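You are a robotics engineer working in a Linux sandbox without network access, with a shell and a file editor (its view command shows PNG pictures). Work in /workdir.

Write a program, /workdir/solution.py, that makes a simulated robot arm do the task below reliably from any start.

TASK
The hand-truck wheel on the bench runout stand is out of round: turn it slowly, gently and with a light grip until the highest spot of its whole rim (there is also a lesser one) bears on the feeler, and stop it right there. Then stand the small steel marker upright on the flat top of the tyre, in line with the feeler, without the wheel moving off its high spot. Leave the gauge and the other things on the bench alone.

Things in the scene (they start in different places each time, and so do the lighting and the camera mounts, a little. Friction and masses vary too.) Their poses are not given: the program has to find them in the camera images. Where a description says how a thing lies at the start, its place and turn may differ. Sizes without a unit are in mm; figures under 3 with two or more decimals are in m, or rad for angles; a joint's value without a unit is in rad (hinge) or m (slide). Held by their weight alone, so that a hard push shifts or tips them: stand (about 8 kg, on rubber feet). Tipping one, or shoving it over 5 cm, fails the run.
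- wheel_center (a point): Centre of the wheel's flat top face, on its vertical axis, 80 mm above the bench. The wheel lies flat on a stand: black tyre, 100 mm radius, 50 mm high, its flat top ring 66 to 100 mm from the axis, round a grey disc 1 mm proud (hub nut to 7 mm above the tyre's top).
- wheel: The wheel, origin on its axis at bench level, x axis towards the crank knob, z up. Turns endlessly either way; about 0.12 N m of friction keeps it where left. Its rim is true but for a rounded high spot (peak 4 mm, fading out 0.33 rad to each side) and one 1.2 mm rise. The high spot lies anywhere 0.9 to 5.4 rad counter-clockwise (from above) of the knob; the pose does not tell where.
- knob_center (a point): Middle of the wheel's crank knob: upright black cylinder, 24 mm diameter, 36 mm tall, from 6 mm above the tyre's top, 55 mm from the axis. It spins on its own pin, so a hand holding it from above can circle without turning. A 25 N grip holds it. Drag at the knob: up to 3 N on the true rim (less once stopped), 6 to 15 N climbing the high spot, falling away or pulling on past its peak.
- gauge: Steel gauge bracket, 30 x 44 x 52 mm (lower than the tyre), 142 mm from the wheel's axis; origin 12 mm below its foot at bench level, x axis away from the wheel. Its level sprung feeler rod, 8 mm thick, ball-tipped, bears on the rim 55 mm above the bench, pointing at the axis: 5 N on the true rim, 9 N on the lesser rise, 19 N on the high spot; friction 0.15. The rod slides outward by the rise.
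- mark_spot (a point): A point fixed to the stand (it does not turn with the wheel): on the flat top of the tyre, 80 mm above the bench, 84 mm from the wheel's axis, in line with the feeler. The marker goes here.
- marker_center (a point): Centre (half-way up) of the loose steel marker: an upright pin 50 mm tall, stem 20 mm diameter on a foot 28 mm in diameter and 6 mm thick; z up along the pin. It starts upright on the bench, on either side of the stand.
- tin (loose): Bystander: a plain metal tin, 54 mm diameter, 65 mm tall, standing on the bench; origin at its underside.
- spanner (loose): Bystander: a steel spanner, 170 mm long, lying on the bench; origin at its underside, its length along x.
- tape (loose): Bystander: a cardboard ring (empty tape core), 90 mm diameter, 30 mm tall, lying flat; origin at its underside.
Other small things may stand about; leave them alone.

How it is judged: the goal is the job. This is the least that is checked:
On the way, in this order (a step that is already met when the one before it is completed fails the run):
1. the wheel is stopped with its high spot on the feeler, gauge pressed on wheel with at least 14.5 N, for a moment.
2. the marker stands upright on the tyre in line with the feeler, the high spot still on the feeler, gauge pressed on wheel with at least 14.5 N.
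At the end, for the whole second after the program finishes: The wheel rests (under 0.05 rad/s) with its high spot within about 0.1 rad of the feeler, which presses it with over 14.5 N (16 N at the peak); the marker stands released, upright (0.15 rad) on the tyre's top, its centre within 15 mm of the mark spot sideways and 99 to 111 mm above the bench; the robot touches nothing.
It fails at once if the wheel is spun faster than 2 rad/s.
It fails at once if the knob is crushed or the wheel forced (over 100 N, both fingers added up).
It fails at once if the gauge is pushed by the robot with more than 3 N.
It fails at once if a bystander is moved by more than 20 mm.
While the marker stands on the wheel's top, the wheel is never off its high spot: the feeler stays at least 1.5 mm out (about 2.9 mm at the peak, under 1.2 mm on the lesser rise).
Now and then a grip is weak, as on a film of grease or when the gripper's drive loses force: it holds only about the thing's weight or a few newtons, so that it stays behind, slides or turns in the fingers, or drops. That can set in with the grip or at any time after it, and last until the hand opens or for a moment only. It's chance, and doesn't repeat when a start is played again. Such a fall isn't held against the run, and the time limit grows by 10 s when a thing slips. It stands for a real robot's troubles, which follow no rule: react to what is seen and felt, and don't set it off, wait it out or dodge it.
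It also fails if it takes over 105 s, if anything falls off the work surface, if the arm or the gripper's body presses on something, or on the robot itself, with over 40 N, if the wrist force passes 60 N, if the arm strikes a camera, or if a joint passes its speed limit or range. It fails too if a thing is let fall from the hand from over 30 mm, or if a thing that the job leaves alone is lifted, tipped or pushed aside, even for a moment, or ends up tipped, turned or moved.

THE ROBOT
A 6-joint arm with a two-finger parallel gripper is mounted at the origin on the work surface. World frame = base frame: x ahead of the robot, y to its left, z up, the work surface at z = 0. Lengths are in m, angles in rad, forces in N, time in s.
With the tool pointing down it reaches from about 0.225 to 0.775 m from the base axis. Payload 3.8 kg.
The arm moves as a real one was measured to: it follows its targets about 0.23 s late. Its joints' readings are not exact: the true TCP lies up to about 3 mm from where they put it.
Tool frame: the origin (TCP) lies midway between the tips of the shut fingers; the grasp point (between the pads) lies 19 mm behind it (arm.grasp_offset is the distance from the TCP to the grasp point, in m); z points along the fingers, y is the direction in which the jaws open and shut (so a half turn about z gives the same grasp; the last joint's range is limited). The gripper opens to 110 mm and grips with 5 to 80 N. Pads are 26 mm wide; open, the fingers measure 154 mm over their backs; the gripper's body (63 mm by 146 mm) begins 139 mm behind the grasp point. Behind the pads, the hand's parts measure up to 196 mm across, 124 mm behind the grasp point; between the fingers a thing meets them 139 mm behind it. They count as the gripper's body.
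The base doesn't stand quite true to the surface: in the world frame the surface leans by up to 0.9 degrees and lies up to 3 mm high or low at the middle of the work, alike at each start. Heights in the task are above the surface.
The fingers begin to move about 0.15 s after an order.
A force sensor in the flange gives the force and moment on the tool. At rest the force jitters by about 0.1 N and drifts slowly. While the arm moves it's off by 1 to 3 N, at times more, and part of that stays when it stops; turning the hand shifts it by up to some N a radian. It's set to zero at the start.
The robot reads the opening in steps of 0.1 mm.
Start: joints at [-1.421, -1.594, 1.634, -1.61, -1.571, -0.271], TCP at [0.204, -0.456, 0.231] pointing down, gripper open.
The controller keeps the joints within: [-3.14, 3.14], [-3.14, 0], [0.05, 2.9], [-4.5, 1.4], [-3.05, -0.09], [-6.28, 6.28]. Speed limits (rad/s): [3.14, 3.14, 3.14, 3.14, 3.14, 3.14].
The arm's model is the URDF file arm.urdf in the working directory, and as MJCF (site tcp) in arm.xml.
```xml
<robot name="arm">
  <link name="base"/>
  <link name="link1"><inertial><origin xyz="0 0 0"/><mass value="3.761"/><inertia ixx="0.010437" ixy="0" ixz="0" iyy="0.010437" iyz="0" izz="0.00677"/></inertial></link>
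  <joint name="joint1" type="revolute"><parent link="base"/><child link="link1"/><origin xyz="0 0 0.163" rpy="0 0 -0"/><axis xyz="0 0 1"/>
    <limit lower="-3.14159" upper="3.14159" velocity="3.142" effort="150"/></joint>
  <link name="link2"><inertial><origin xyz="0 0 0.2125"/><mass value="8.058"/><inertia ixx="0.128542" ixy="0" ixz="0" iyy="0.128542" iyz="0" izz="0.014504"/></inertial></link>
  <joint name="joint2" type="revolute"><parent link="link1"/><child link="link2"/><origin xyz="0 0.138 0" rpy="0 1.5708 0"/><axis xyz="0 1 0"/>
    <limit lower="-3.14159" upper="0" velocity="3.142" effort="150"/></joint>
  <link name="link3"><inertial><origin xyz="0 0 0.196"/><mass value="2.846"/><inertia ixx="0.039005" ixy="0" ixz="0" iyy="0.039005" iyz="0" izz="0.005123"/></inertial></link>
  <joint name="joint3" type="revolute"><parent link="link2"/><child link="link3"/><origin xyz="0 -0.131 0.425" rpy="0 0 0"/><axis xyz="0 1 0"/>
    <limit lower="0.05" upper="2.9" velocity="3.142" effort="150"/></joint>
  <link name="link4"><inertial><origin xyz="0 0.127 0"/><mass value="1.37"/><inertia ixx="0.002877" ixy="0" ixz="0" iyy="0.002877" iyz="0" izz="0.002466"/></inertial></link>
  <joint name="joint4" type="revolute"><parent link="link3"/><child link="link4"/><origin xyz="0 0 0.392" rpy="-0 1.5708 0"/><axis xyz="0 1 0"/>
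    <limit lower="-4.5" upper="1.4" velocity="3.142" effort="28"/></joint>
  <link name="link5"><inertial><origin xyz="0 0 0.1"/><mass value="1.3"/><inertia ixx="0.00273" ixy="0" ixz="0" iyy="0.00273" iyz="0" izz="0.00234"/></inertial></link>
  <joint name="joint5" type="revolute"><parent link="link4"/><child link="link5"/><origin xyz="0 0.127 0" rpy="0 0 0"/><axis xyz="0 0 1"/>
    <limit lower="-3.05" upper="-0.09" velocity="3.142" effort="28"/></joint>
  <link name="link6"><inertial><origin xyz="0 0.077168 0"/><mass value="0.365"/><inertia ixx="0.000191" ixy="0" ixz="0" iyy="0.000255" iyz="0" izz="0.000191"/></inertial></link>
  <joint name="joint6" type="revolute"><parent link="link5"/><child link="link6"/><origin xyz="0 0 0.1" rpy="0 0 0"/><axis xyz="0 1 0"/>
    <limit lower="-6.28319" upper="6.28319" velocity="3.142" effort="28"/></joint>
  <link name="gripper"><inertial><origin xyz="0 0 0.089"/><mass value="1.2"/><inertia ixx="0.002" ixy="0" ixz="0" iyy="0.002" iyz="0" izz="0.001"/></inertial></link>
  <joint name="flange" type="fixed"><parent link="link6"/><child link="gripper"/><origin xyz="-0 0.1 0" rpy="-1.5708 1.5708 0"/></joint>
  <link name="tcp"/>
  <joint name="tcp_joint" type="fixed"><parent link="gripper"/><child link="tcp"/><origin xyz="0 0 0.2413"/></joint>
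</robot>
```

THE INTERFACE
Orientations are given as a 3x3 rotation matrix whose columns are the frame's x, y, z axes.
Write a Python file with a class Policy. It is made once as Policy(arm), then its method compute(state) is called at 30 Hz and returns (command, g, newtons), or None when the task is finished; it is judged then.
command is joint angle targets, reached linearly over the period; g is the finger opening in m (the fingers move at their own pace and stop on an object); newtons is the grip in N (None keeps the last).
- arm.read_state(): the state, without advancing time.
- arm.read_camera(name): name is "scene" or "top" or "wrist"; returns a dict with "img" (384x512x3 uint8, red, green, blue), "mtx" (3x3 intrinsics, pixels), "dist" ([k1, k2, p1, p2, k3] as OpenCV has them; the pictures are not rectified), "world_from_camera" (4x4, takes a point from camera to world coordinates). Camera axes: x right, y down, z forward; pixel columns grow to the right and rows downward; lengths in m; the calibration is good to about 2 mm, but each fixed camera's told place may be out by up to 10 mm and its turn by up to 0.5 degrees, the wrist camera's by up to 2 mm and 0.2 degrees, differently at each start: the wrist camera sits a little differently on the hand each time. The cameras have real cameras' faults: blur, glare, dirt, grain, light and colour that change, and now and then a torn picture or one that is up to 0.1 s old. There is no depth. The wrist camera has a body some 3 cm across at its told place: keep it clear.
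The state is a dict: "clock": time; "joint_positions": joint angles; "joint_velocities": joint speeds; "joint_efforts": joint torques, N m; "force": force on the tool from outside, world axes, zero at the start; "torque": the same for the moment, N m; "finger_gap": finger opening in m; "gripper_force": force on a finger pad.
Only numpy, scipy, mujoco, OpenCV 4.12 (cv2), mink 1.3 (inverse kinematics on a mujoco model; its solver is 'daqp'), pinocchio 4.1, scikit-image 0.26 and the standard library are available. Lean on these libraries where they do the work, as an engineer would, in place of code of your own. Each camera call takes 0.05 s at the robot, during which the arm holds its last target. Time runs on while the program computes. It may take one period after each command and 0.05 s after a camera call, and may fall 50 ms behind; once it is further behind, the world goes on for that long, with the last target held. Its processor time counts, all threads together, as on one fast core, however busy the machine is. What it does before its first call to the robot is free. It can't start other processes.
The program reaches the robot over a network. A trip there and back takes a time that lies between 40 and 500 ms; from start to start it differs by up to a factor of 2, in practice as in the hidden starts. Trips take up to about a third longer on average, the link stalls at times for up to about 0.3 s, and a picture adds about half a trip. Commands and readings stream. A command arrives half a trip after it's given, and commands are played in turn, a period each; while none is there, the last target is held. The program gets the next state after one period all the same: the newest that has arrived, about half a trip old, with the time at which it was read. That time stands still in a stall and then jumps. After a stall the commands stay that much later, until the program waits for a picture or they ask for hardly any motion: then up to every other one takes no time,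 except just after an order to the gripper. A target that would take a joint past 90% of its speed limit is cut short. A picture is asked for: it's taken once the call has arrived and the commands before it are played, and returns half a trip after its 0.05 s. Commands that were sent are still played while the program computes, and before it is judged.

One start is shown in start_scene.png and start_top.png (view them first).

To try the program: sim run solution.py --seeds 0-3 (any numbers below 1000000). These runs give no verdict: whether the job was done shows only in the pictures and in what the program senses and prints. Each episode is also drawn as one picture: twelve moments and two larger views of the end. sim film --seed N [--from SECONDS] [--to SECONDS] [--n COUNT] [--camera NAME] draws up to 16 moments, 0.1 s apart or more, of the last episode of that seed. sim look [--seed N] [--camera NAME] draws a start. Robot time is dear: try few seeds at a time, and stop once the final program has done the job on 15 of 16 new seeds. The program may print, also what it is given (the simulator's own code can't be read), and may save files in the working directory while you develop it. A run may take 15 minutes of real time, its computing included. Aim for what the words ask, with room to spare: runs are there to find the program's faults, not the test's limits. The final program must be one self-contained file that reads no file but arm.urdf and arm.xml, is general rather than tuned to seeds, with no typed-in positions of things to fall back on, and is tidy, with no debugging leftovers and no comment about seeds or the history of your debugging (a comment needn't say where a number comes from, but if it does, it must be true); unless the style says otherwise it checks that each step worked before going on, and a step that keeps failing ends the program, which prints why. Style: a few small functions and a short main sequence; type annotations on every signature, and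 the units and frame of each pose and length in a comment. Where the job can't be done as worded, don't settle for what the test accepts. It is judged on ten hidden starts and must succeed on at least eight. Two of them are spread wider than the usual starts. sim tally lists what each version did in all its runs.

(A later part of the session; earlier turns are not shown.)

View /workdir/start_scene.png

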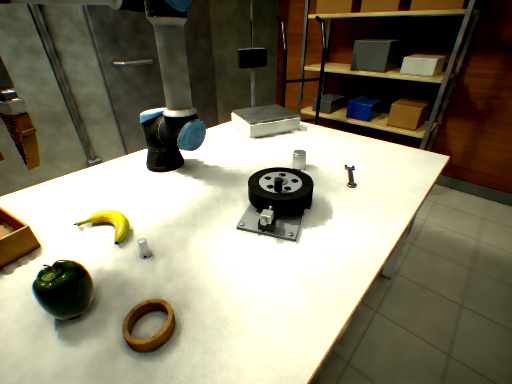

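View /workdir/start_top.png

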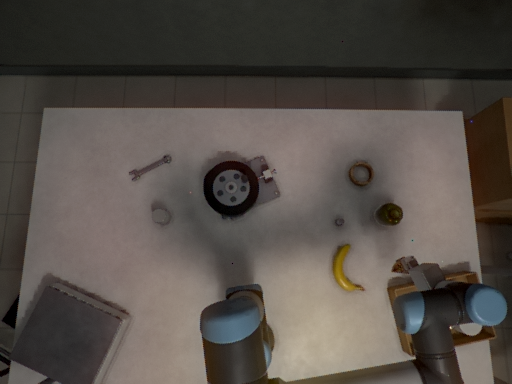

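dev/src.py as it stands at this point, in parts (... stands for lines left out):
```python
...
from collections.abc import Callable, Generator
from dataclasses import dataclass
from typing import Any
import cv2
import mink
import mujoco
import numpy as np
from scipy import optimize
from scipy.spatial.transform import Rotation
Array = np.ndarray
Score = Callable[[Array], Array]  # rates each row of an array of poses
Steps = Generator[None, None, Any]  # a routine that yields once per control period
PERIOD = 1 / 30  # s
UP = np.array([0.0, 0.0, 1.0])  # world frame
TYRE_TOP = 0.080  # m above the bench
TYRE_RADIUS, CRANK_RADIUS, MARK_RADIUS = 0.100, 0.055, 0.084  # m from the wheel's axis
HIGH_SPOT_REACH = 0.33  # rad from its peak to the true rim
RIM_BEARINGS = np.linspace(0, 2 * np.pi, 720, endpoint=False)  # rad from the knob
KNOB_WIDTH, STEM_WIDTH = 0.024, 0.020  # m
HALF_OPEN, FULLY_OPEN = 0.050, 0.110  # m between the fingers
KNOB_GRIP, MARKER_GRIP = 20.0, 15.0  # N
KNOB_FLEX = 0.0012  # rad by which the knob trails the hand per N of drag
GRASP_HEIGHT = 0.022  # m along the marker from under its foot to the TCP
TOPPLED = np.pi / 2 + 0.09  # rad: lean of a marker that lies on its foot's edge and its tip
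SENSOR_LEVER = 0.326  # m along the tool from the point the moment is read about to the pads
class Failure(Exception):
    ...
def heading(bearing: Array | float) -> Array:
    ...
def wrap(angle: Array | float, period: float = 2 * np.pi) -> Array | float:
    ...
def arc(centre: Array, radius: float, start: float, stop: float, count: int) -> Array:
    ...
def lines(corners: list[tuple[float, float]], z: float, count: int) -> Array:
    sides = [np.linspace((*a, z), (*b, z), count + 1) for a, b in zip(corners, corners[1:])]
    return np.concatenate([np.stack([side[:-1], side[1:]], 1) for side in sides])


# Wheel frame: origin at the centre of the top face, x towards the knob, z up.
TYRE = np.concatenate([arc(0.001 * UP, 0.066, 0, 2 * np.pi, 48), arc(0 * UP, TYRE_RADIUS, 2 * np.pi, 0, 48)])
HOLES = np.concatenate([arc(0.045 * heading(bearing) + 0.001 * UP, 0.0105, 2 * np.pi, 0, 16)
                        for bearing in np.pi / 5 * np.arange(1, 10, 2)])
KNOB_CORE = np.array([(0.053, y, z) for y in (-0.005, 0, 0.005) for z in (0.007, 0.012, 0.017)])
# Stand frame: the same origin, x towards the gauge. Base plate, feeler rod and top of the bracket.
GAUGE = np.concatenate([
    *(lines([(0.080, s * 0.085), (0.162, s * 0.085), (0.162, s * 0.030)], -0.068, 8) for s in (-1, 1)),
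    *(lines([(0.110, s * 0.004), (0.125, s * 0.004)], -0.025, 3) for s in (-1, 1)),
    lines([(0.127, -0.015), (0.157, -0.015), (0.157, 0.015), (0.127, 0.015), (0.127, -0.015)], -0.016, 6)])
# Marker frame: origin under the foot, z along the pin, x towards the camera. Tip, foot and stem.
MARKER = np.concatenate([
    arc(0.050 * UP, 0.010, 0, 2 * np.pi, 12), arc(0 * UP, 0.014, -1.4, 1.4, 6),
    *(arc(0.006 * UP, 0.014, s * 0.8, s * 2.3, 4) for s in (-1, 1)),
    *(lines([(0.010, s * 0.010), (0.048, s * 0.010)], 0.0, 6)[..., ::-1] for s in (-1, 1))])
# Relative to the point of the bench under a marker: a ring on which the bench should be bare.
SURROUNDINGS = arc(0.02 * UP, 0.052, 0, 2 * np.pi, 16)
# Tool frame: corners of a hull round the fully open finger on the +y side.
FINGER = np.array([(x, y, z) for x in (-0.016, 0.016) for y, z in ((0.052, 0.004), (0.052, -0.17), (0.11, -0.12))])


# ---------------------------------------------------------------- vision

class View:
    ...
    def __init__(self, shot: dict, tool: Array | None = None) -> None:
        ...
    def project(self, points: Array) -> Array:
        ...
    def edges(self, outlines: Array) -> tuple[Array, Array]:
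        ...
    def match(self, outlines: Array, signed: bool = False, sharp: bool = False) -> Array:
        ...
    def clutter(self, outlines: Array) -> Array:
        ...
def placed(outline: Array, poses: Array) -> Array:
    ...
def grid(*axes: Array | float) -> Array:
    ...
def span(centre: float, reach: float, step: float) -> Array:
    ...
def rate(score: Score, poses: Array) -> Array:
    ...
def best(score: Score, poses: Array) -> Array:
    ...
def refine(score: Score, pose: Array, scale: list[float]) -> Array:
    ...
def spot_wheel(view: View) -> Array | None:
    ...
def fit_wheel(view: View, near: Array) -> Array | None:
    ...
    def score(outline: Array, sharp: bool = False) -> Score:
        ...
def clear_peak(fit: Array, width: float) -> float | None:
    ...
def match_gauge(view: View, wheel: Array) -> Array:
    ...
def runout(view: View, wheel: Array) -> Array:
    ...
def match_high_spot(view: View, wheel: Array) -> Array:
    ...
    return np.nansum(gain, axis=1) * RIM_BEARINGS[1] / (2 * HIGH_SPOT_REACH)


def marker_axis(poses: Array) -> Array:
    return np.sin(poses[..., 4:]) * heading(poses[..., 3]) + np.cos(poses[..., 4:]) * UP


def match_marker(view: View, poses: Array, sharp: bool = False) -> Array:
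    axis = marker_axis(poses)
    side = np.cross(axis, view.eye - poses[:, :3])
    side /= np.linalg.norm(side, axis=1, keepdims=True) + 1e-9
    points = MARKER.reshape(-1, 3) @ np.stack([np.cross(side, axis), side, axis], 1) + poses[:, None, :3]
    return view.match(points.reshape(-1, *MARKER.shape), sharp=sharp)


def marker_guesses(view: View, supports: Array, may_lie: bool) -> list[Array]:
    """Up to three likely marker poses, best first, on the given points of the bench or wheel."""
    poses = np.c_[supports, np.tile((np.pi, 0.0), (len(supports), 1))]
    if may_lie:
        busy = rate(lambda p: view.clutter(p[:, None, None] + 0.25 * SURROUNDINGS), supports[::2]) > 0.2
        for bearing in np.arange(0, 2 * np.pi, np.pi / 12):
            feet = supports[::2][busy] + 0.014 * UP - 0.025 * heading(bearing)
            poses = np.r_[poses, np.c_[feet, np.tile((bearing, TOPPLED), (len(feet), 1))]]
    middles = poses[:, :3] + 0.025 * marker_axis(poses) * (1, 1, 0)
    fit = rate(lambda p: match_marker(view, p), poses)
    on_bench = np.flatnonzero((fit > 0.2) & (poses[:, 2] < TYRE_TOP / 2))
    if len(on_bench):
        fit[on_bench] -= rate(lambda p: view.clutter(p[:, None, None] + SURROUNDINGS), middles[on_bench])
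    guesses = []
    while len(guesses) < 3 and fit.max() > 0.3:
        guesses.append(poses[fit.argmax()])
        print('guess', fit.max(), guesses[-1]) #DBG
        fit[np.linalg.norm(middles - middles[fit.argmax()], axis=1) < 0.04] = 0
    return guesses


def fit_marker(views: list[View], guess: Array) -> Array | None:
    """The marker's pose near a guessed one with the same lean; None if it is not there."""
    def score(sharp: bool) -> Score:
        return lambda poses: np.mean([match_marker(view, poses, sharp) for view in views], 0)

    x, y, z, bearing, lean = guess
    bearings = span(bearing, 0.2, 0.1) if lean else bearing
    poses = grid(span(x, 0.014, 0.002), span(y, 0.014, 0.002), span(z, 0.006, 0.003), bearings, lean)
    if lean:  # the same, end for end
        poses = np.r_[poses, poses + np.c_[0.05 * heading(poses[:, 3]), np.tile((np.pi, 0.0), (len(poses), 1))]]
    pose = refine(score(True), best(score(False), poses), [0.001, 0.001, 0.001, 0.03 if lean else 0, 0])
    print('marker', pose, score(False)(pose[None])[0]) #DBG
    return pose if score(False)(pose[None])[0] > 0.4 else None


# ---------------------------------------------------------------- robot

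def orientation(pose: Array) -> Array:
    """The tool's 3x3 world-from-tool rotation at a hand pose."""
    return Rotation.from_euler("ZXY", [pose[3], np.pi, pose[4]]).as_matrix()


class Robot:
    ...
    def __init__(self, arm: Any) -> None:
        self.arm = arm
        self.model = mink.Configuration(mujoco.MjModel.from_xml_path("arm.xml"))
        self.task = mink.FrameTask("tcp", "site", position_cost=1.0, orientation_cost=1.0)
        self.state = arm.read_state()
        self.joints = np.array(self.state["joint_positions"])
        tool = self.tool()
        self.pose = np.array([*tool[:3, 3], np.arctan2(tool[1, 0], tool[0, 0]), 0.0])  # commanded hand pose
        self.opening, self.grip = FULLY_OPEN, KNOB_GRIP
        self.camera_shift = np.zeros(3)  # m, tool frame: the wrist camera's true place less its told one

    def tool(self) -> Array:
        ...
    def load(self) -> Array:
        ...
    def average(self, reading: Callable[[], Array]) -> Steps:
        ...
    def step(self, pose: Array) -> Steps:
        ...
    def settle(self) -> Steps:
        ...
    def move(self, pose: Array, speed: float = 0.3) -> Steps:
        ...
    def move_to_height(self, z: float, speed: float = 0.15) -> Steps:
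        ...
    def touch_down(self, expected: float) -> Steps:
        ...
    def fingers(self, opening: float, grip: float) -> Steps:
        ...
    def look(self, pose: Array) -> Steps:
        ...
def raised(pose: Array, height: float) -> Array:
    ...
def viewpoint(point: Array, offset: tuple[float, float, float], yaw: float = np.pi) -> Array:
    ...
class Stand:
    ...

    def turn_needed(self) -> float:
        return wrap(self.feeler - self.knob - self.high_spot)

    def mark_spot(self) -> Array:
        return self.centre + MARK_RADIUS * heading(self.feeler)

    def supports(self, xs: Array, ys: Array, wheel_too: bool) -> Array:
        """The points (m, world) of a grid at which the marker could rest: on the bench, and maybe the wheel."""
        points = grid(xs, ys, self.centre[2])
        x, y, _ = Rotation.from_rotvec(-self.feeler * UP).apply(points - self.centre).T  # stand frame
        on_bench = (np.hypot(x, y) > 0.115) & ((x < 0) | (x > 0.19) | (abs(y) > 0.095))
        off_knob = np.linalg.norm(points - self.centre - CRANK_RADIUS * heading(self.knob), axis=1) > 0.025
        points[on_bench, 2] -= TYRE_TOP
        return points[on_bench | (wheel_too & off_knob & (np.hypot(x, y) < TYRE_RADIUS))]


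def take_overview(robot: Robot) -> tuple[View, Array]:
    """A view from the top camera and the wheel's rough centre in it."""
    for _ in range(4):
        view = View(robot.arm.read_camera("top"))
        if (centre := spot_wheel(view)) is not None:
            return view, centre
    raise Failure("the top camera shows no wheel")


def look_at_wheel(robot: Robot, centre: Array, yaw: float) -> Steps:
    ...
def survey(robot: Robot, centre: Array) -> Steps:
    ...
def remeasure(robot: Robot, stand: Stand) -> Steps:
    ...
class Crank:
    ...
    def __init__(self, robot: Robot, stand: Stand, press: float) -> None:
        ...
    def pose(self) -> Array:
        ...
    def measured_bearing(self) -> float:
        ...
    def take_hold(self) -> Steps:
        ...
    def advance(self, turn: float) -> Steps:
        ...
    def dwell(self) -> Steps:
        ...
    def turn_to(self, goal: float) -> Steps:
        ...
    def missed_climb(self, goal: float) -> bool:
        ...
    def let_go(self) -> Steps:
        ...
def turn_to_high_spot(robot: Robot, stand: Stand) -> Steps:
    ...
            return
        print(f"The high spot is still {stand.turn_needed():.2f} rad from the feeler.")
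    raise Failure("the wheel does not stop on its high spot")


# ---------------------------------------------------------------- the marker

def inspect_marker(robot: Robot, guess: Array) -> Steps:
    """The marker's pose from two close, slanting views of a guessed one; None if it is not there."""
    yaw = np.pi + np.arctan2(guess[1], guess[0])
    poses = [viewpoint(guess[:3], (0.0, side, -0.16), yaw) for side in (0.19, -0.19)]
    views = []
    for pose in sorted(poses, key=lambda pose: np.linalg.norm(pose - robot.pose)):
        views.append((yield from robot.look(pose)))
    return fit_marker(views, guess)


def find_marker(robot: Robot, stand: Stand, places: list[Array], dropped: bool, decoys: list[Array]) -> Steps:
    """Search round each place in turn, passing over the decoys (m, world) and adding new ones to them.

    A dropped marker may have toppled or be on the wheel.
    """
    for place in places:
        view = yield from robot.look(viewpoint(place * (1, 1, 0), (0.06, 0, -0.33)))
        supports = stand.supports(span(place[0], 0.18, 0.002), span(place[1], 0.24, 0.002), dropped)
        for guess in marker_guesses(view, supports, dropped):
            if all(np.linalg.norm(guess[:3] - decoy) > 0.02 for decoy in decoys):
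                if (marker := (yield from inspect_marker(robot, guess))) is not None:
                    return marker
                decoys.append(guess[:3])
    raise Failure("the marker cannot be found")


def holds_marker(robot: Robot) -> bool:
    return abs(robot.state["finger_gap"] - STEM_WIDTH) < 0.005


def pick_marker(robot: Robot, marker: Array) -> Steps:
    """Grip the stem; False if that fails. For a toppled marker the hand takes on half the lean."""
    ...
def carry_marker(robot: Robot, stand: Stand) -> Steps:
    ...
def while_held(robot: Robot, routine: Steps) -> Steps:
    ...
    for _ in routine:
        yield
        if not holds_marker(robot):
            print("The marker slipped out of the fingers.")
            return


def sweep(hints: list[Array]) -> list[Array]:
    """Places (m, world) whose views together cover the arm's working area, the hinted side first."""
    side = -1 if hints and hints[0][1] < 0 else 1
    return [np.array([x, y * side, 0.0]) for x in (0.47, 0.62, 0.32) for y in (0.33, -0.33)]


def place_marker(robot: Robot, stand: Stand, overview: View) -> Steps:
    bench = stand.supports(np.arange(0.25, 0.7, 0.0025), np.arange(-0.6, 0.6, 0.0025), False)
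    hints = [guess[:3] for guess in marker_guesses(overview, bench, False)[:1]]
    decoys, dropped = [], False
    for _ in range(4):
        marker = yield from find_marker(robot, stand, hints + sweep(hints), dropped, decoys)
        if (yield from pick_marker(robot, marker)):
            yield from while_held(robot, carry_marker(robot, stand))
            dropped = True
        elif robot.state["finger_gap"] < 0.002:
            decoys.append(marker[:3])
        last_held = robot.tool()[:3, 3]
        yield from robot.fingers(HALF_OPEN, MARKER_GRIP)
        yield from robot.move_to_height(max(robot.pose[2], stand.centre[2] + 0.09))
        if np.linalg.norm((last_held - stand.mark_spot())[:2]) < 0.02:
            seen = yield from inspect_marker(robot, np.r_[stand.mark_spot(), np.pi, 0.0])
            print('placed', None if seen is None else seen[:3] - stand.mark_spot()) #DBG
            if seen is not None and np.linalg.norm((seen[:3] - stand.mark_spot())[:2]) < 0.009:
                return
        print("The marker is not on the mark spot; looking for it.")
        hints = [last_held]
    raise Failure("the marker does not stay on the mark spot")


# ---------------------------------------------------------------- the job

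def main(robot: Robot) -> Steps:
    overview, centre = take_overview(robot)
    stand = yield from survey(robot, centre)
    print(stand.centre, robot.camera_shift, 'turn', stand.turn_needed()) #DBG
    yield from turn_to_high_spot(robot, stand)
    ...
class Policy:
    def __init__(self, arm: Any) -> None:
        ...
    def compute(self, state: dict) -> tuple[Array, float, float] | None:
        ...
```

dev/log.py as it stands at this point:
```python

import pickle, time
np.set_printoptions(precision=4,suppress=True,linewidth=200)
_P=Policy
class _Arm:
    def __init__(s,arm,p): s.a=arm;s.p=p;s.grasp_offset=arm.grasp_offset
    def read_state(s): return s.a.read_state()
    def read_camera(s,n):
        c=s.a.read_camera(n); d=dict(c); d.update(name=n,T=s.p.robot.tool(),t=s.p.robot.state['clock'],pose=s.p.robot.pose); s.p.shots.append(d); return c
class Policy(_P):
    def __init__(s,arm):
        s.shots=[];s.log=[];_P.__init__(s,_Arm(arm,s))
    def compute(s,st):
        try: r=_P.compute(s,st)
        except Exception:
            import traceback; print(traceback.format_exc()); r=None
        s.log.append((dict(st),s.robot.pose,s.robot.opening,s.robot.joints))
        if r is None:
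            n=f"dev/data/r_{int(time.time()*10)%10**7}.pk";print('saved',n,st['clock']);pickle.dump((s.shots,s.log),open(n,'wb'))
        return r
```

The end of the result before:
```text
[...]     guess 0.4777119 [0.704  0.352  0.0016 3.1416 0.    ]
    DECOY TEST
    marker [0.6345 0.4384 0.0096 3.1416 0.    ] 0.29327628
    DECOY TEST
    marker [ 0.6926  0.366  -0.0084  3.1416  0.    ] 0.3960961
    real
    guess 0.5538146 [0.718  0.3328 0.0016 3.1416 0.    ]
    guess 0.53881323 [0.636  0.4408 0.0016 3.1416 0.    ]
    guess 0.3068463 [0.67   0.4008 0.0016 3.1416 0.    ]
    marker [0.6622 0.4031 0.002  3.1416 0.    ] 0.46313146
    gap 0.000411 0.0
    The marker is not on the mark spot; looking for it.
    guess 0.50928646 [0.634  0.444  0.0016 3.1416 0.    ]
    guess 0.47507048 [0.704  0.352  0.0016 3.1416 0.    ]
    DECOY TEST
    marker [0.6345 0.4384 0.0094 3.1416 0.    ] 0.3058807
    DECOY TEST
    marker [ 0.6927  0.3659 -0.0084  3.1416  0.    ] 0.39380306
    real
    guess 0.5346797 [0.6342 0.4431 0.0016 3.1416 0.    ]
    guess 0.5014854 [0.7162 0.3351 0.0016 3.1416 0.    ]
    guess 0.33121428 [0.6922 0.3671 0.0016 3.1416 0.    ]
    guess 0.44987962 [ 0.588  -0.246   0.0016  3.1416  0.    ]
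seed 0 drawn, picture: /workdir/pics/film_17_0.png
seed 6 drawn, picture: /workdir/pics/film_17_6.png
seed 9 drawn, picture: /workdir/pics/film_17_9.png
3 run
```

```bash
cd /workdir; cat > dev/t5.py <<'E'
exec(open('dev/src.py').read().replace("print('marker'","(0 and print)and('marker'"))
import pickle,glob,time,sys
np.set_printoptions(precision=2,suppress=True,linewidth=200)
def outl(view,poses):
    axis = marker_axis(poses);side = np.cross(axis, view.eye - poses[:, :3]);side /= np.linalg.norm(side, axis=1, keepdims=True)
    return (MARKER.reshape(-1, 3) @ np.stack([np.cross(side, axis), side, axis], 1) + poses[:, None, :3]).reshape(-1,*MARKER.shape)
for f in sorted(glob.glob('dev/data/r_*'),key=lambda f:f)[-3:]:
    S=pickle.load(open(f,'rb'))[0]
    for a,b in zip(S,S[1:]):
        if a['name']=='wrist' and abs(a['pose'][3]-b['pose'][3])<1e-6 and abs(a['pose'][2]-b['pose'][2])<1e-6 and .3<np.linalg.norm(a['pose']-b['pose'])<.39:
            V=[View(a,a['T']),View(b,b['T'])];g=np.r_[(a['pose']+b['pose'])[:3]/2-.16*UP,np.pi,0]
            sc=lambda P:np.mean([match_marker(v,P) for v in V],0)
            p=refine(sc,best(sc,grid(span(g[0],.03,.002),span(g[1],.03,.002),span(g[2],.006,.003),np.pi,0.)),[.001,.001,.001,0,0])[None]
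            parts=[];fl=[]
            for v,o in(V,V[::-1]):
                O=outl(v,p);parts.append([v.match(O[:,s])[0] for s in(np.s_[:12],np.s_[12:26],np.s_[26:32],np.s_[32:])])
                H=O[:,O[0,:,0,2]>p[0,2]+.03];F=v.eye+(H-v.eye)*((p[0,2]-v.eye[2])/(H[...,2:]-v.eye[2]))
                fl.append(o.clutter(F)[0])
            print(f[-8:],p[0,:3],'%.2f'%sc(p)[0],np.array(parts).ravel(),'flat',np.array(fl))
E
python dev/t5.py; ls dev/data
```

```text
82768.pk [0.46 0.47 0.  ] 0.60 [0.71 0.92 0.32 0.35 0.68 0.31 0.69 0.66] flat [0.32 0.13]
82768.pk [ 0.66 -0.05  0.08] 0.68 [0.78 0.88 0.67 0.68 0.51 0.82 0.1  0.66] flat [0.32 0.35]
82993.pk [ 0.66  0.27 -0.  ] 0.04 [0.02 0.06 0.07 0.05 0.01 0.03 0.05 0.  ] flat [0.02 0.02]
82993.pk [0.6  0.38 0.01] 0.04 [ 0.05  0.01 -0.05 -0.01  0.13  0.03  0.06  0.09] flat [0.02 0.03]
82993.pk [ 0.54 -0.33 -0.  ] 0.65 [0.62 0.82 0.58 0.51 0.4  0.8  0.52 0.82] flat [0.02 0.06]
82993.pk [ 0.65 -0.09  0.09] 0.61 [0.77 0.85 0.84 0.73 0.19 0.66 0.13 0.6 ] flat [0.07 0.15]
ex1_17992163570.pk
r_2168301.pk
r_2168358.pk
r_2171140.pk
r_2174886.pk
r_2174928.pk
r_2175060.pk
r_2175085.pk
r_2179459.pk
r_2179585.pk
r_2179801.pk
r_2179946.pk
r_2180363.pk
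r_2180473.pk
r_2182768.pk
r_2182993.pk
```

```bash
cd /workdir; python - <<'E'
s=open('dev/t5.py').read()
s=s.replace("[-3:]","[8:]").replace(".3<np.linalg.norm(a['pose']-b['pose'])<.39",".155<np.linalg.norm(a['pose']-b['pose'])<.39 and a['pose'][2]<.2")
a=s.index("            p=refine");b=s.index("            parts=[]")
body=s[b:]
s=s[:a]+'''            P=grid(span(g[0],.22,.002),span(g[1],.22,.002),g[2],np.pi,0.);P[:,2]=0;m=rate(sc,P)
            for _ in range(3):
              p=P[m.argmax()];m[np.linalg.norm(P-p,axis=1)<.03]=0
              p=refine(sc,p,[.001,.001,.002,0,0])[None]
              if sc(p)[0]<.27: continue
'''+''.join('  '+l+'\n' for l in body.splitlines()).replace("f[-8:]","f[-8:],'%.2f'%np.linalg.norm(a['pose']-b['pose'])")
open('dev/t6.py','w').write(s)
E
python dev/t6.py
```

```text
79585.pk 0.16 [ 0.34 -0.41 -0.  ] 0.63 [0.7  0.44 0.9  0.77 0.64 0.62 0.37 0.79] flat [0.26 0.5 ]
79801.pk 0.16 [ 0.54 -0.33  0.  ] 0.44 [ 0.62  0.74  0.31 -0.06  0.47  0.38  0.31  0.27] flat [0.27 0.36]
79946.pk 0.16 [0.72 0.33 0.  ] 0.49 [0.19 0.7  0.25 0.69 0.3  0.84 0.39 0.26] flat [0.66 0.39]
79946.pk 0.16 [0.72 0.33 0.  ] 0.46 [ 0.15  0.75 -0.01  0.64  0.29  0.86  0.52  0.01] flat [0.62 0.4 ]
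79946.pk 0.16 [0.72 0.33 0.  ] 0.46 [0.15 0.75 0.   0.65 0.27 0.88 0.52 0.06] flat [0.62 0.4 ]
79946.pk 0.16 [ 0.49  0.31 -0.  ] 0.30 [ 0.22  0.09 -0.18  0.93  0.45  0.3  -0.18  0.93] flat [0.43 0.23]
79946.pk 0.16 [0.72 0.33 0.  ] 0.47 [0.19 0.74 0.09 0.66 0.26 0.88 0.53 0.07] flat [0.62 0.42]
79946.pk 0.16 [ 0.49  0.31 -0.  ] 0.27 [-0.01  0.14 -0.13  0.84  0.47  0.3  -0.15  0.94] flat [0.44 0.26]
80363.pk 0.16 [ 0.45 -0.42 -0.  ] 0.52 [0.58 0.52 0.17 0.51 0.74 0.57 0.38 0.33] flat [0.35 0.36]
80473.pk 0.16 [ 0.76  0.4  -0.  ] 0.46 [ 0.31  0.7   0.75 -0.11  0.38  0.88  0.14 -0.05] flat [0.48 0.66]
80473.pk 0.16 [ 0.5   0.31 -0.  ] 0.32 [0.   0.   0.   0.   0.53 0.56 0.93 0.79] flat [0.17 0.  ]
80473.pk 0.24 [ 0.76  0.39 -0.  ] 0.46 [0.81 0.52 0.91 0.93 0.   0.43 0.   0.19] flat [0.32 0.05]
80473.pk 0.24 [ 0.5   0.31 -0.  ] 0.32 [0.53 0.56 0.93 0.8  0.   0.   0.   0.  ] flat [0.   0.02]
80473.pk 0.24 [ 0.65  0.49 -0.  ] 0.32 [0.11 0.29 0.   0.34 0.55 0.31 0.76 0.28] flat [0.02 0.42]
80473.pk 0.16 [ 0.64  0.49 -0.  ] 0.37 [ 0.46  0.3   0.87  0.66 -0.08  0.58 -0.44  0.79] flat [0.52 0.35]
80473.pk 0.16 [0.76 0.39 0.  ] 0.27 [ 0.    0.38  0.    0.16  0.24  0.57 -0.11  0.69] flat [0.04 0.01]
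80473.pk 0.16 [0.76 0.4  0.  ] 0.38 [-0.06  0.57  0.08  0.09  0.56  0.58  0.72  0.23] flat [0.42 0.63]
80473.pk 0.16 [0.65 0.49 0.  ] 0.38 [0.48 0.43 0.31 0.17 0.17 0.6  0.11 0.52] flat [0.61 0.26]
80473.pk 0.16 [0.5  0.31 0.  ] 0.33 [0.   0.   0.   0.   0.68 0.59 0.73 0.78] flat [0.1 0. ]
80473.pk 0.16 [ 0.5   0.31 -0.  ] 0.52 [0.4  0.65 0.57 0.53 0.59 0.44 0.62 0.36] flat [0.43 0.33]
82768.pk 0.30 [0.46 0.47 0.  ] 0.48 [0.36 0.42 0.92 0.73 0.13 0.71 0.4  0.4 ] flat [0.02 0.43]
82768.pk 0.38 [0.47 0.47 0.  ] 0.48 [0.26 0.55 0.86 0.13 0.26 0.52 0.8  0.72] flat [0.43 0.18]
82993.pk 0.31 [0.7 0.4 0. ] 0.32 [0.3  0.5  0.91 0.84 0.   0.07 0.21 0.15] flat [0.22 0.33]
82993.pk 0.31 [0.73 0.38 0.  ] 0.28 [ 0.45  0.46  0.91  0.75 -0.16 -0.05  0.25  0.16] flat [0.3  0.34]
82993.pk 0.33 [ 0.68  0.42 -0.  ] 0.38 [0.17 0.18 0.66 0.57 0.13 0.32 0.94 0.85] flat [0.42 0.36]
82993.pk 0.33 [0.75 0.34 0.01] 0.33 [0.73 0.57 0.72 0.68 0.   0.   0.   0.  ] flat [0.   0.03]
82993.pk 0.38 [ 0.54 -0.33 -0.  ] 0.66 [0.55 0.8  0.61 0.53 0.53 0.79 0.62 0.72] flat [0.03 0.05]
82993.pk 0.38 [ 0.63 -0.36  0.  ] 0.34 [0.26 0.18 0.88 0.23 0.2  0.29 0.28 0.86] flat [0.44 0.27]
82993.pk 0.38 [ 0.67 -0.37 -0.  ] 0.32 [0.07 0.46 0.33 0.05 0.34 0.52 0.33 0.25] flat [0.52 0.34]
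```

```bash
cd /workdir; python - <<'E'
s=open('dev/src.py').read()
def R(a,b):
    global s
    assert s.count(a)==1,a
    s=s.replace(a,b)
R('''def match_marker(view: View, poses: Array, sharp: bool = False) -> Array:
    axis''','''def marker_outlines(view: View, poses: Array) -> Array:
    """The marker's outline at each pose, as seen from a view's eye."""
    axis''')
R('''    return view.match(points.reshape(-1, *MARKER.shape), sharp=sharp)
''','''    return points.reshape(-1, *MARKER.shape)


def flatness(view: View, other: View, pose: Array) -> float:
    """Share of an upright marker's upper outline that, going by a second view, is just lines on the bench."""
    outline = marker_outlines(view, pose[None])[0]
    sight = outline[outline[:, 0, 2] > pose[2] + 0.03] - view.eye
    return other.clutter((view.eye + sight * (pose[2] - view.eye[2]) / sight[..., 2:])[None])[0]
''')
R("lambda p: match_marker(view, p), poses","lambda p: view.match(marker_outlines(view, p)), poses")
R("match_marker(view, poses, sharp) for","view.match(marker_outlines(view, poses), sharp=sharp) for")
R("arc(0.050 * UP, 0.010, 0, 2 * np.pi, 12)","arc(0.050 * UP, 0.010, 0, 2 * np.pi, 18)")
R('''    print('marker', pose, score(False)(pose[None])[0]) #DBG
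    return pose if score(False)(pose[None])[0] > 0.4 else None
''','''    needed = 0.4
    if not lean and z < TYRE_TOP / 2:
        needed = 0.3 + (flatness(*views, pose) + flatness(*views[::-1], pose)) / 4
    print('marker', pose, score(False)(pose[None])[0], needed) #DBG
    return pose if score(False)(pose[None])[0] > needed else None
''')
R('''        return points[on_bench | (wheel_too & off_knob & (np.hypot(x, y) < TYRE_RADIUS))]''','''        on_wheel = wheel_too & off_knob & (np.hypot(x, y) < TYRE_RADIUS)
        return points[(on_bench | on_wheel) & (abs(np.hypot(*points.T[:2]) - 0.5) < 0.26)]''')
R("The points (m, world) of a grid at which the marker could rest: on","Reachable grid points (m, world) at which the marker could rest: on")
R("np.arange(0.25, 0.7, 0.0025)","np.arange(0.25, 0.76, 0.0025)")
R("> 0.02 for decoy","> 0.025 for decoy")
open('dev/src.py','w').write(s)
E
cat > dev/drop.py <<'E'

_wh=while_held;_n=[0]
def while_held(robot,routine):
    def r():
        for i,_ in enumerate(routine):
            if _n[0]==0 and i==DROP_AT: robot.opening=.027;_n[0]=1;print('INJECTED DROP',robot.pose,robot.state['clock'])
            yield
    yield from _wh(robot,r())
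E
(cat dev/src.py dev/drop.py dev/log.py; echo DROP_AT=54) > dev/run.py; sim run dev/run.py --seeds 7,9 | grep -v -e 'wheel \[' -e '  peak '
```

```text
seed 7: ran (67.72 s, 1.01 s of it while the program computed)
  peaks (forces smoothed over 0.04 s; joint_speed as a share of its limit): {'wrist_N': 24.89, 'joint_speed': 0.71}
  printed:
    top 0.9316679
    [0.5648 0.0518 0.0824] [-0.001  -0.0012 -0.    ] turn 1.6346275210027068
    crank 0.097 [0.0018 0.     0.0024] [  0.4714 -19.6964 -13.4755]
    crank -0.007 [0.0018 0.     0.0025] [ -0.1582 -17.736  -14.1009]
    climb 16.195144093356667 5.1011955814658085 20.167514879919338
    moved [-0.0001  0.0001 -0.0002] 0.0
    turn needed 0.008544650676791221 26.9417
    guess 0.47759235 [0.4475 0.41   0.0022 3.1416 0.    ]
    guess 0.337174 [0.5575 0.4025 0.0022 3.1416 0.    ]
    guess 0.31608188 [ 0.2625 -0.5175  0.0022  3.1416  0.    ]
    guess 0.67270905 [0.4535 0.416  0.0022 3.1416 0.    ]
    guess 0.41544986 [0.4135 0.416  0.0022 3.1416 0.    ]
    guess 0.35099453 [0.5795 0.428  0.0022 3.1416 0.    ]
    marker [0.4495 0.4134 0.0039 3.1416 0.    ] 0.63646495 0.3660803
    gap 0.017673 14.994887417124119
    INJECTED DROP [0.4818 0.3368 0.1642 3.1416 0.    ] 39.2083
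    The marker slipped out of the fingers.
    The marker is not on the mark spot; looking for it.
    guess 0.6883409 [0.4885 0.3311 0.0022 3.1416 0.    ]
    guess 0.43373245 [0.5625 0.4461 0.0162 4.7124 1.6608]
    guess 0.4001816 [0.5225 0.1011 0.0822 3.1416 0.    ]
    marker [0.4871 0.3299 0.0028 3.1416 0.    ] 0.6565547 0.38662314
    gap 0.017673 14.992765108763706
    touch -0.0022070354679326887 3.314642011434539
    marker [ 0.6263 -0.0045  0.0846  3.1416  0.    ] 0.6099541 0.4
    placed [0.0002 0.0009 0.0024]
    moved [0.     0.     0.0001] 0.0
    turn needed 0.011848507970054989 66.0417
    Done: the marker stands on the tyre, the high spot 0.012 rad from the feeler.
    saved dev/data/r_2185847.pk 66.0417
seed 9: stopped at 87.83 s: the force at the wrist passed 60 N (87.83 s, 2.5 s of it while the program computed)
  peaks (forces smoothed over 0.04 s; joint_speed as a share of its limit): {'wrist_N': 64.64, 'joint_speed': 0.73}
  printed:
    top 0.93459415
    [ 0.6026 -0.0353  0.0818] [ 0.0002  0.0002 -0.    ] turn 1.0777597305937991
    crank 0.097 [-0.0009  0.      0.0036] [ -1.1155 -24.6079 -13.3033]
    crank -0.008 [-0.0013  0.      0.0035] [ -0.9072 -22.2131 -14.1532]
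    climb 19.466192712493793 6.345006237387812 25.589744214901703
    moved [-0.0001 -0.0001 -0.0005] 0.0
    turn needed 0.019298696509093105 26.0583
    guess 0.4367618 [ 0.59   -0.244   0.0013  3.1416  0.    ]
    marker [ 0.5889 -0.2455 -0.0016  3.1416  0.    ] 0.5746343 0.32446536
    gap 0.017673 14.99748784233816
    INJECTED DROP [ 0.6136 -0.1543  0.1633  3.1416  0.    ] 42.9833
    The marker slipped out of the fingers.
    The marker is not on the mark spot; looking for it.
    guess 0.7330204 [ 0.6261 -0.0826  0.0813  3.1416  0.    ]
    guess 0.7067066 [ 0.6081 -0.0466  0.0813  3.1416  0.    ]
    guess 0.61484987 [ 0.5781 -0.0746  0.0813  3.1416  0.    ]
    marker [ 0.6223 -0.0693  0.076   3.1416  0.    ] 0.21608007 0.4
    marker [ 0.602  -0.0407  0.0844  3.1416  0.    ] 0.2343135 0.4
    marker [ 0.5799 -0.0902  0.0767  3.1416  0.    ] 0.20437646 0.4
    guess 0.38862255 [ 0.566  -0.094   0.0813  3.1416  0.    ]
    guess 0.40945947 [0.5377 0.2745 0.0153 3.6652 1.6608]
    marker [0.4941 0.252  0.0104 6.9965 1.6608] 0.3943565 0.4
    guess 0.37288466 [ 0.626  -0.102   0.0813  3.1416  0.    ]
    guess 0.3554808 [ 0.58   -0.094   0.0813  3.1416  0.    ]
    guess 0.36645025 [0.4983 0.2503 0.0153 0.7854 1.6608]
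    guess 0.300102 [0.5943 0.4525 0.0153 5.7596 1.6608]
    marker [0.4855 0.2551 0.0058 0.4904 1.6608] 0.46174425 0.4
seed 7 drawn, picture: /workdir/pics/film_19_7.png
seed 9 drawn, picture: /workdir/pics/film_19_9.png
2 run
```

```bash
cd /workdir; sim film --seed 9 --from 42.8 --to 46 --n 12; sim film --seed 9 --from 46 --to 87.8 --n 12 --camera wrist; ls -t pics | head -3
```

View /workdir/pics/film_19_9.png

```text
picture: /workdir/pics/part_1_9.png
picture: /workdir/pics/part_2_9.png
part_2_9.png
part_1_9.png
film_19_9.png
```

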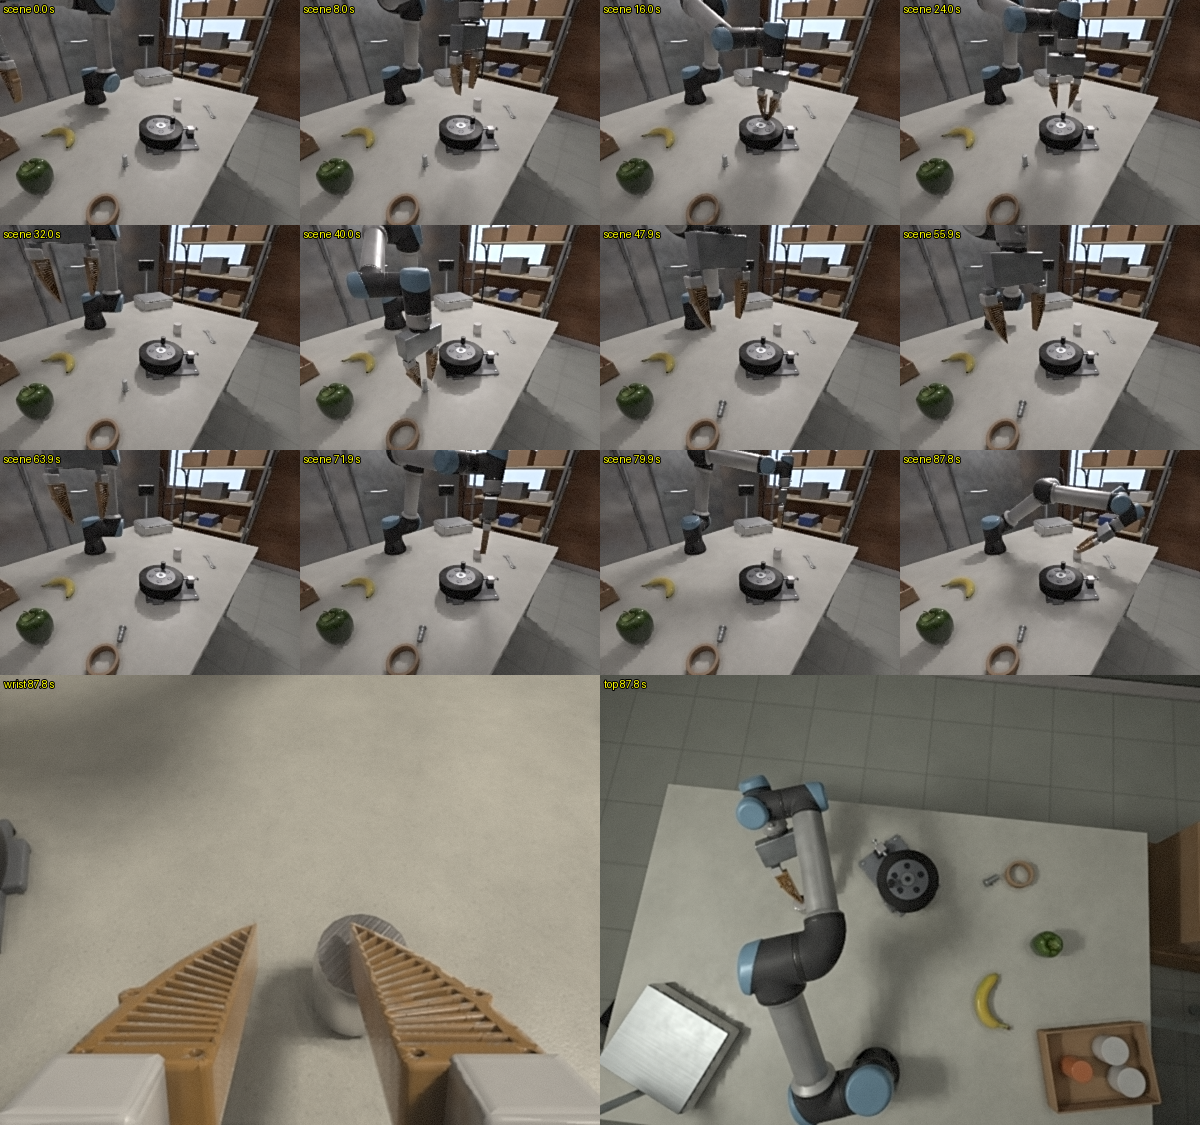

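```bash
cd /workdir; python - <<'E'
s=open('dev/src.py').read()
def R(a,b):
    global s
    assert s.count(a)==1,a
    s=s.replace(a,b)
def B(a,b,new):
    global s
    s=s[:s.index(a)]+new+s[s.index(b):]
B("def marker_guesses(","# ---------------------------------------------------------------- robot",'''def marker_poses(supports: Array, may_lie: bool) -> Array:
    """The ways in which the marker can rest with its middle over the given points."""
    poses = [np.c_[supports, np.tile((np.pi, 0.0), (len(supports), 1))]]
    for bearing in np.arange(0, 2 * np.pi, np.pi / 12) if may_lie else ():
        feet = supports[::3] + 0.014 * UP - 0.025 * heading(bearing)
        poses.append(np.c_[feet, np.tile((bearing, TOPPLED), (len(feet), 1))])
    return np.concatenate(poses)


def peaks(fit: Array, points: Array, floor: float) -> list[Array]:
    """The two best-fitting points that lie apart, as far as their fit passes the floor."""
    found = []
    while len(found) < 2 and fit.max(initial=floor) > floor:
        found.append(points[fit.argmax()])
        print('guess', fit.max(), found[-1]) #DBG
        fit = np.where(np.linalg.norm(points - found[-1], axis=1) < 0.04, floor, fit)
    return found


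def marker_guesses(view: View, bench: Array) -> list[Array]:
    """The points of the bench on which something like the marker stands clear of other things."""
    fit = rate(lambda p: view.match(marker_outlines(view, p)) - view.clutter(p[:, None, None, :3] + 0.052 * RING),
               marker_poses(bench, False))
    return peaks(fit, bench, 0.3)


def arrivals(before: View, after: View, bench: Array) -> list[Array]:
    """The points of the bench at which a fixed camera shows edges that it did not show before."""
    patch = np.concatenate([0.008 * RING, 0.016 * RING]) + 0.012 * UP
    fit = rate(lambda p: after.clutter(p[:, None, None] + patch) - before.clutter(p[:, None, None] + patch), bench)
    return peaks(fit, bench, 0.12)


def fit_marker(views: list[View], supports: Array, may_lie: bool) -> Array | None:
    """The pose of the marker, if two views show it resting on one of the given points."""
    def score(sharp: bool = False) -> Score:
        return lambda poses: np.mean([view.match(marker_outlines(view, poses), sharp=sharp) for view in views], 0)

    x, y, z, bearing, lean = best(score(), marker_poses(supports, may_lie))
    poses = grid(span(x, 0.009, 0.0015), span(y, 0.009, 0.0015), span(z, 0.006, 0.003),
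                 span(bearing, 0.15, 0.075) if lean else bearing, lean)
    if lean:  # the same, end for end
        poses = np.r_[poses, poses + np.c_[0.05 * heading(poses[:, 3]), np.tile((np.pi, 0.0), (len(poses), 1))]]
    pose = refine(score(True), best(score(), poses), [0.001, 0.001, 0.001, 0.03 if lean else 0, 0])
    needed = 0.42
    if not lean and z < TYRE_TOP / 2:
        needed = 0.3 + (flatness(*views, pose) + flatness(*views[::-1], pose)) / 4
    print('marker', pose, score()(pose[None])[0], needed) #DBG
    return pose if score()(pose[None])[0] > needed else None


''')
B("# Relative to the point of the bench","# Tool frame: corners",'''RING = arc(0 * UP, 1.0, 0, 2 * np.pi, 16)  # level unit circle
''')
R("+ 0.052 * RING)","+ surroundings)")
R('''    fit = rate(lambda p: view.match(marker_outlines(view, p)) -''','''    surroundings = 0.052 * RING + 0.02 * UP
    fit = rate(lambda p: view.match(marker_outlines(view, p)) -''')
B("    def supports(","def take_overview(",'''    def supports(self, near: Array, reach: float, wheel_too: bool = False) -> Array:
        """Points (m, world) round a place, within the arm's reach, on the bare bench and maybe on the wheel."""
        points = grid(span(near[0], reach, 0.0025), span(near[1], reach, 0.0025), self.centre[2])
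        points = points[(abs(np.hypot(*points.T[:2]) - 0.5) < 0.26) & (points[:, 0] > 0.2)]
        x, y, _ = Rotation.from_rotvec(-self.feeler * UP).as_matrix() @ (points - self.centre).T  # stand frame
        on_bench = (np.hypot(x, y) > 0.115) & ((x < 0) | (x > 0.19) | (abs(y) > 0.095))
        off_knob = np.linalg.norm(points - self.centre - CRANK_RADIUS * heading(self.knob), axis=1) > 0.022
        points[on_bench, 2] -= TYRE_TOP
        return points[on_bench | (wheel_too & off_knob & (np.hypot(x, y) < TYRE_RADIUS))]


''')
B("def inspect_marker(","def holds_marker(",'''def inspect(robot: Robot, supports: Array, may_lie: bool = False) -> Steps:
    """The marker's pose, from two slanting views of a patch of points; None if it is not there."""
    if not len(supports):
        return None
    middle = np.r_[supports[:, :2].mean(0), supports[:, 2].max()]
    aside = min(0.19, 0.23 - np.ptp(supports[:, 1]) / 2)  # m: as far as keeps the whole patch in view
    yaw = np.pi + np.arctan2(middle[1], middle[0])
    poses = [viewpoint(middle, (0.0, side, -0.16), yaw) for side in (aside, -aside)]
    views = []
    for pose in sorted(poses, key=lambda pose: np.linalg.norm(pose - robot.pose)):
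        views.append((yield from robot.look(pose)))
    return fit_marker(views, supports, may_lie)


def find_marker(robot: Robot, stand: Stand, overview: View, tried: list[Array]) -> Steps:
    """Inspect the guesses from the overview, then those from a sweep of the wrist camera, adding each to `tried`."""
    for place in [None, *grid(np.array([0.47, 0.62, 0.32]), np.array([0.33, -0.33]), 0.0)]:  # m, world
        if place is None:
            guesses = marker_guesses(overview, stand.supports(stand.centre, 0.7))
        else:
            view = yield from robot.look(viewpoint(place, (0.06, 0, -0.33)))
            guesses = marker_guesses(view, stand.supports(place, 0.24))
        for guess in guesses:
            if all(np.linalg.norm(guess - other) > 0.02 for other in tried):
                tried.append(guess)
                if (marker := (yield from inspect(robot, stand.supports(guess, 0.03)))) is not None:
                    return marker
    raise Failure("the marker cannot be found")


def find_again(robot: Robot, stand: Stand, overview: View) -> Steps:
    """Find the marker just let go: upright under the hand, else where the bench has changed, else on the wheel."""
    below = stand.supports(robot.last_hold, 0.03, True)
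    if (marker := (yield from inspect(robot, below))) is not None:
        return marker
    yield from robot.move(robot.home)
    yield from robot.settle()
    places = arrivals(overview, View(robot.arm.read_camera("top")), stand.supports(stand.centre, 0.7))
    for patch in [*(stand.supports(place, 0.035) for place in places), stand.supports(stand.centre, 0.09, True)]:
        if (marker := (yield from inspect(robot, patch, True))) is not None:
            return marker
    raise Failure("the marker has fallen and cannot be found")


''')
R('''def find_again(robot: Robot, stand: Stand, overview: View) -> Steps:
    """Find the marker just let go: upright under the hand, else where the bench has changed, else on the wheel."""
    below = stand.supports(robot.last_hold, 0.03, True)
    if (marker := (yield from inspect(robot, below))) is not None:''','''def find_again(robot: Robot, stand: Stand, overview: View, left_at: Array) -> Steps:
    """Find the marker: upright where it left the hand (m, world), else where the bench has changed, else on the wheel."""
    if (marker := (yield from inspect(robot, stand.supports(left_at, 0.025, True)))) is not None:''')
B("def sweep(","# ---------------------------------------------------------------- the job",'''def place_marker(robot: Robot, stand: Stand, overview: View) -> Steps:
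    tried: list[Array] = []  # m, world: places where the marker was looked for
    marker = yield from find_marker(robot, stand, overview, tried)
    for _ in range(4):
        if (yield from pick_marker(robot, marker)):
            yield from while_held(robot, carry_marker(robot, stand))
            tried.clear()
        decoy = tried and robot.state["finger_gap"] < 0.002  # first sight of it, and nothing was there
        left_at = robot.tool()[:3, 3]
        yield from robot.fingers(HALF_OPEN, MARKER_GRIP)
        yield from robot.move_to_height(max(robot.pose[2], stand.centre[2] + 0.09))
        marker = yield from (find_marker(robot, stand, overview, tried) if decoy
                             else find_again(robot, stand, overview, left_at))
        offset = marker[:3] - stand.mark_spot()
        print('placed', offset) #DBG
        if not marker[4] and np.hypot(*offset[:2]) < 0.009:
            return
        print("The marker is not standing on the mark spot yet.")
    raise Failure("the marker does not stay on the mark spot")


''')
R('''        self.opening, self.grip = FULLY_OPEN, KNOB_GRIP
''','''        self.home = self.pose  # the hand pose at the start, clear of the top camera's view of the work
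        self.opening, self.grip = FULLY_OPEN, KNOB_GRIP
''')
open('dev/src.py','w').write(s)
s=open('dev/log.py').read()
s=s.replace("        if r is None:\n","        if r is None or (len(s.log)%150==0 and len(s.log)>1200):\n").replace('n=f"dev/data/r_{int(time.time()*10)%10**7}.pk";print(\'saved\',n,st[\'clock\']);',"n=s.n;(r is None or len(s.log)==1350) and print('saved',n,st['clock']);").replace("s.shots=[];",'s.n=f"dev/data/r_{time.time_ns()//10**6%10**7}.pk";s.shots=[];')
open('dev/log.py','w').write(s)
E
(cat dev/src.py dev/drop.py dev/log.py; echo DROP_AT=54) > dev/run.py; sim run dev/run.py --seeds 9,5 | grep -v -e 'wheel \[' -e '  peak '
```

```text
seed 9: ran (101.01 s, 1.73 s of it while the program computed)
  peaks (forces smoothed over 0.04 s; joint_speed as a share of its limit): {'wrist_N': 28.38, 'joint_speed': 0.7}
  printed:
    top 0.93459415
    [ 0.6026 -0.0353  0.0817] [ 0.0002  0.0002 -0.    ] turn 1.0799541383815372
    crank 0.094 [-0.0009  0.      0.0035] [ -1.2779 -23.1142 -13.709 ]
    crank 0.001 [-0.0012  0.      0.0035] [ -0.6749 -23.3431 -14.0043]
    climb 19.571125025451213 6.341183475466455 25.63985772674809
    moved [-0.0001 -0.0001 -0.0003] 0.0
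    turn needed 0.027929131644249594 26.225
    guess 0.44523957 [ 0.59   -0.245   0.0014]
    marker [ 0.5889 -0.2455 -0.0017  3.1416  0.    ] 0.58457047 0.32811108
    gap 0.017673 14.997727537702303
    INJECTED DROP [ 0.6136 -0.1543  0.1634  3.1416  0.    ] 43.1833
    The marker slipped out of the fingers.
    saved dev/data/r_8738610.pk 48.3417
    marker [ 0.6141 -0.1561 -0.008   3.1416  0.    ] 0.05783778 0.33138132
    guess 0.57731086 [ 0.6375 -0.2954  0.0014]
    guess 0.4121425 [ 0.6675 -0.3229  0.0014]
    marker [ 0.6663 -0.3396  0.0179  2.1534  1.6608] 0.43733123 0.42
    placed [ 0.0045 -0.3636 -0.0635]
    The marker is not standing on the mark spot yet.
    touch -0.0034051034416853823 3.0975801358413406
    gap 0.01781 14.109210931649159
    touch -0.0037052949589420625 3.381634212207011
    marker [0.6547 0.0016 0.0829 3.1416 0.    ] 0.3490175 0.42
    guess 0.14054498 [ 0.715  -0.0604  0.0014]
    marker [ 0.6878 -0.0942  0.0197 -0.134   1.6608] 0.30629623 0.42
    marker [ 0.618  -0.0267  0.0879 -0.0979  1.6608] 0.4293056 0.42
    placed [-0.0438 -0.0507  0.0066]
    The marker is not standing on the mark spot yet.
    Stopped: the hand cannot reach [ 0.63  -0.062  0.241  5.503 -0.648].
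    saved dev/data/r_8738610.pk 99.5417
seed 5: ran (60.63 s, 1.38 s of it while the program computed)
  peaks (forces smoothed over 0.04 s; joint_speed as a share of its limit): {'wrist_N': 26.52, 'joint_speed': 0.74}
  printed:
    top 0.97013503
    [ 0.5592 -0.0261  0.0802] [ 0.001  -0.0003 -0.    ] turn -2.2179019429895916
    crank -0.075 [-0.0017  0.      0.0019] [  0.28    20.2608 -13.8701]
    crank 0.012 [-0.0018  0.      0.0017] [  0.3178  17.4177 -14.1573]
    climb 17.7515244996436 5.749977449141881 21.24204043743192
    moved [ 0.0001 -0.      0.0001] 0.0
    turn needed 0.037023621729252554 29.425
    guess 0.5274004 [ 0.4918 -0.2661  0.0003]
    guess 0.32121187 [0.6243 0.4164 0.0003]
    marker [ 0.4972 -0.2671 -0.0017  3.1416  0.    ] 0.5568371 0.32434598
    gap 0.017673 15.00005106301419
    INJECTED DROP [ 0.5607 -0.1733  0.1623  3.1416  0.    ] 38.8583
    The marker slipped out of the fingers.
    marker [ 0.5479 -0.1964 -0.0028  3.1416  0.    ] 0.33948132 0.43963033
    guess 0.85117733 [ 0.5293 -0.2161  0.0003]
    guess 0.27631944 [ 0.4943 -0.1961  0.0003]
    saved dev/data/r_8738932.pk 47.575
    marker [ 0.5444 -0.2004 -0.0057  3.1416  0.    ] 0.4216014 0.44903332
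    marker [ 0.4821 -0.1684  0.0083  5.8251  1.6608] 0.24235764 0.42
    marker [ 0.5297 -0.0258  0.0919 -0.0768  1.6608] 0.41305718 0.42
    Stopped: the marker has fallen and cannot be found.
    saved dev/data/r_8738932.pk 58.7083
seed 5 drawn, picture: /workdir/pics/film_21_5.png
seed 9 drawn, picture: /workdir/pics/film_21_9.png
2 run
```

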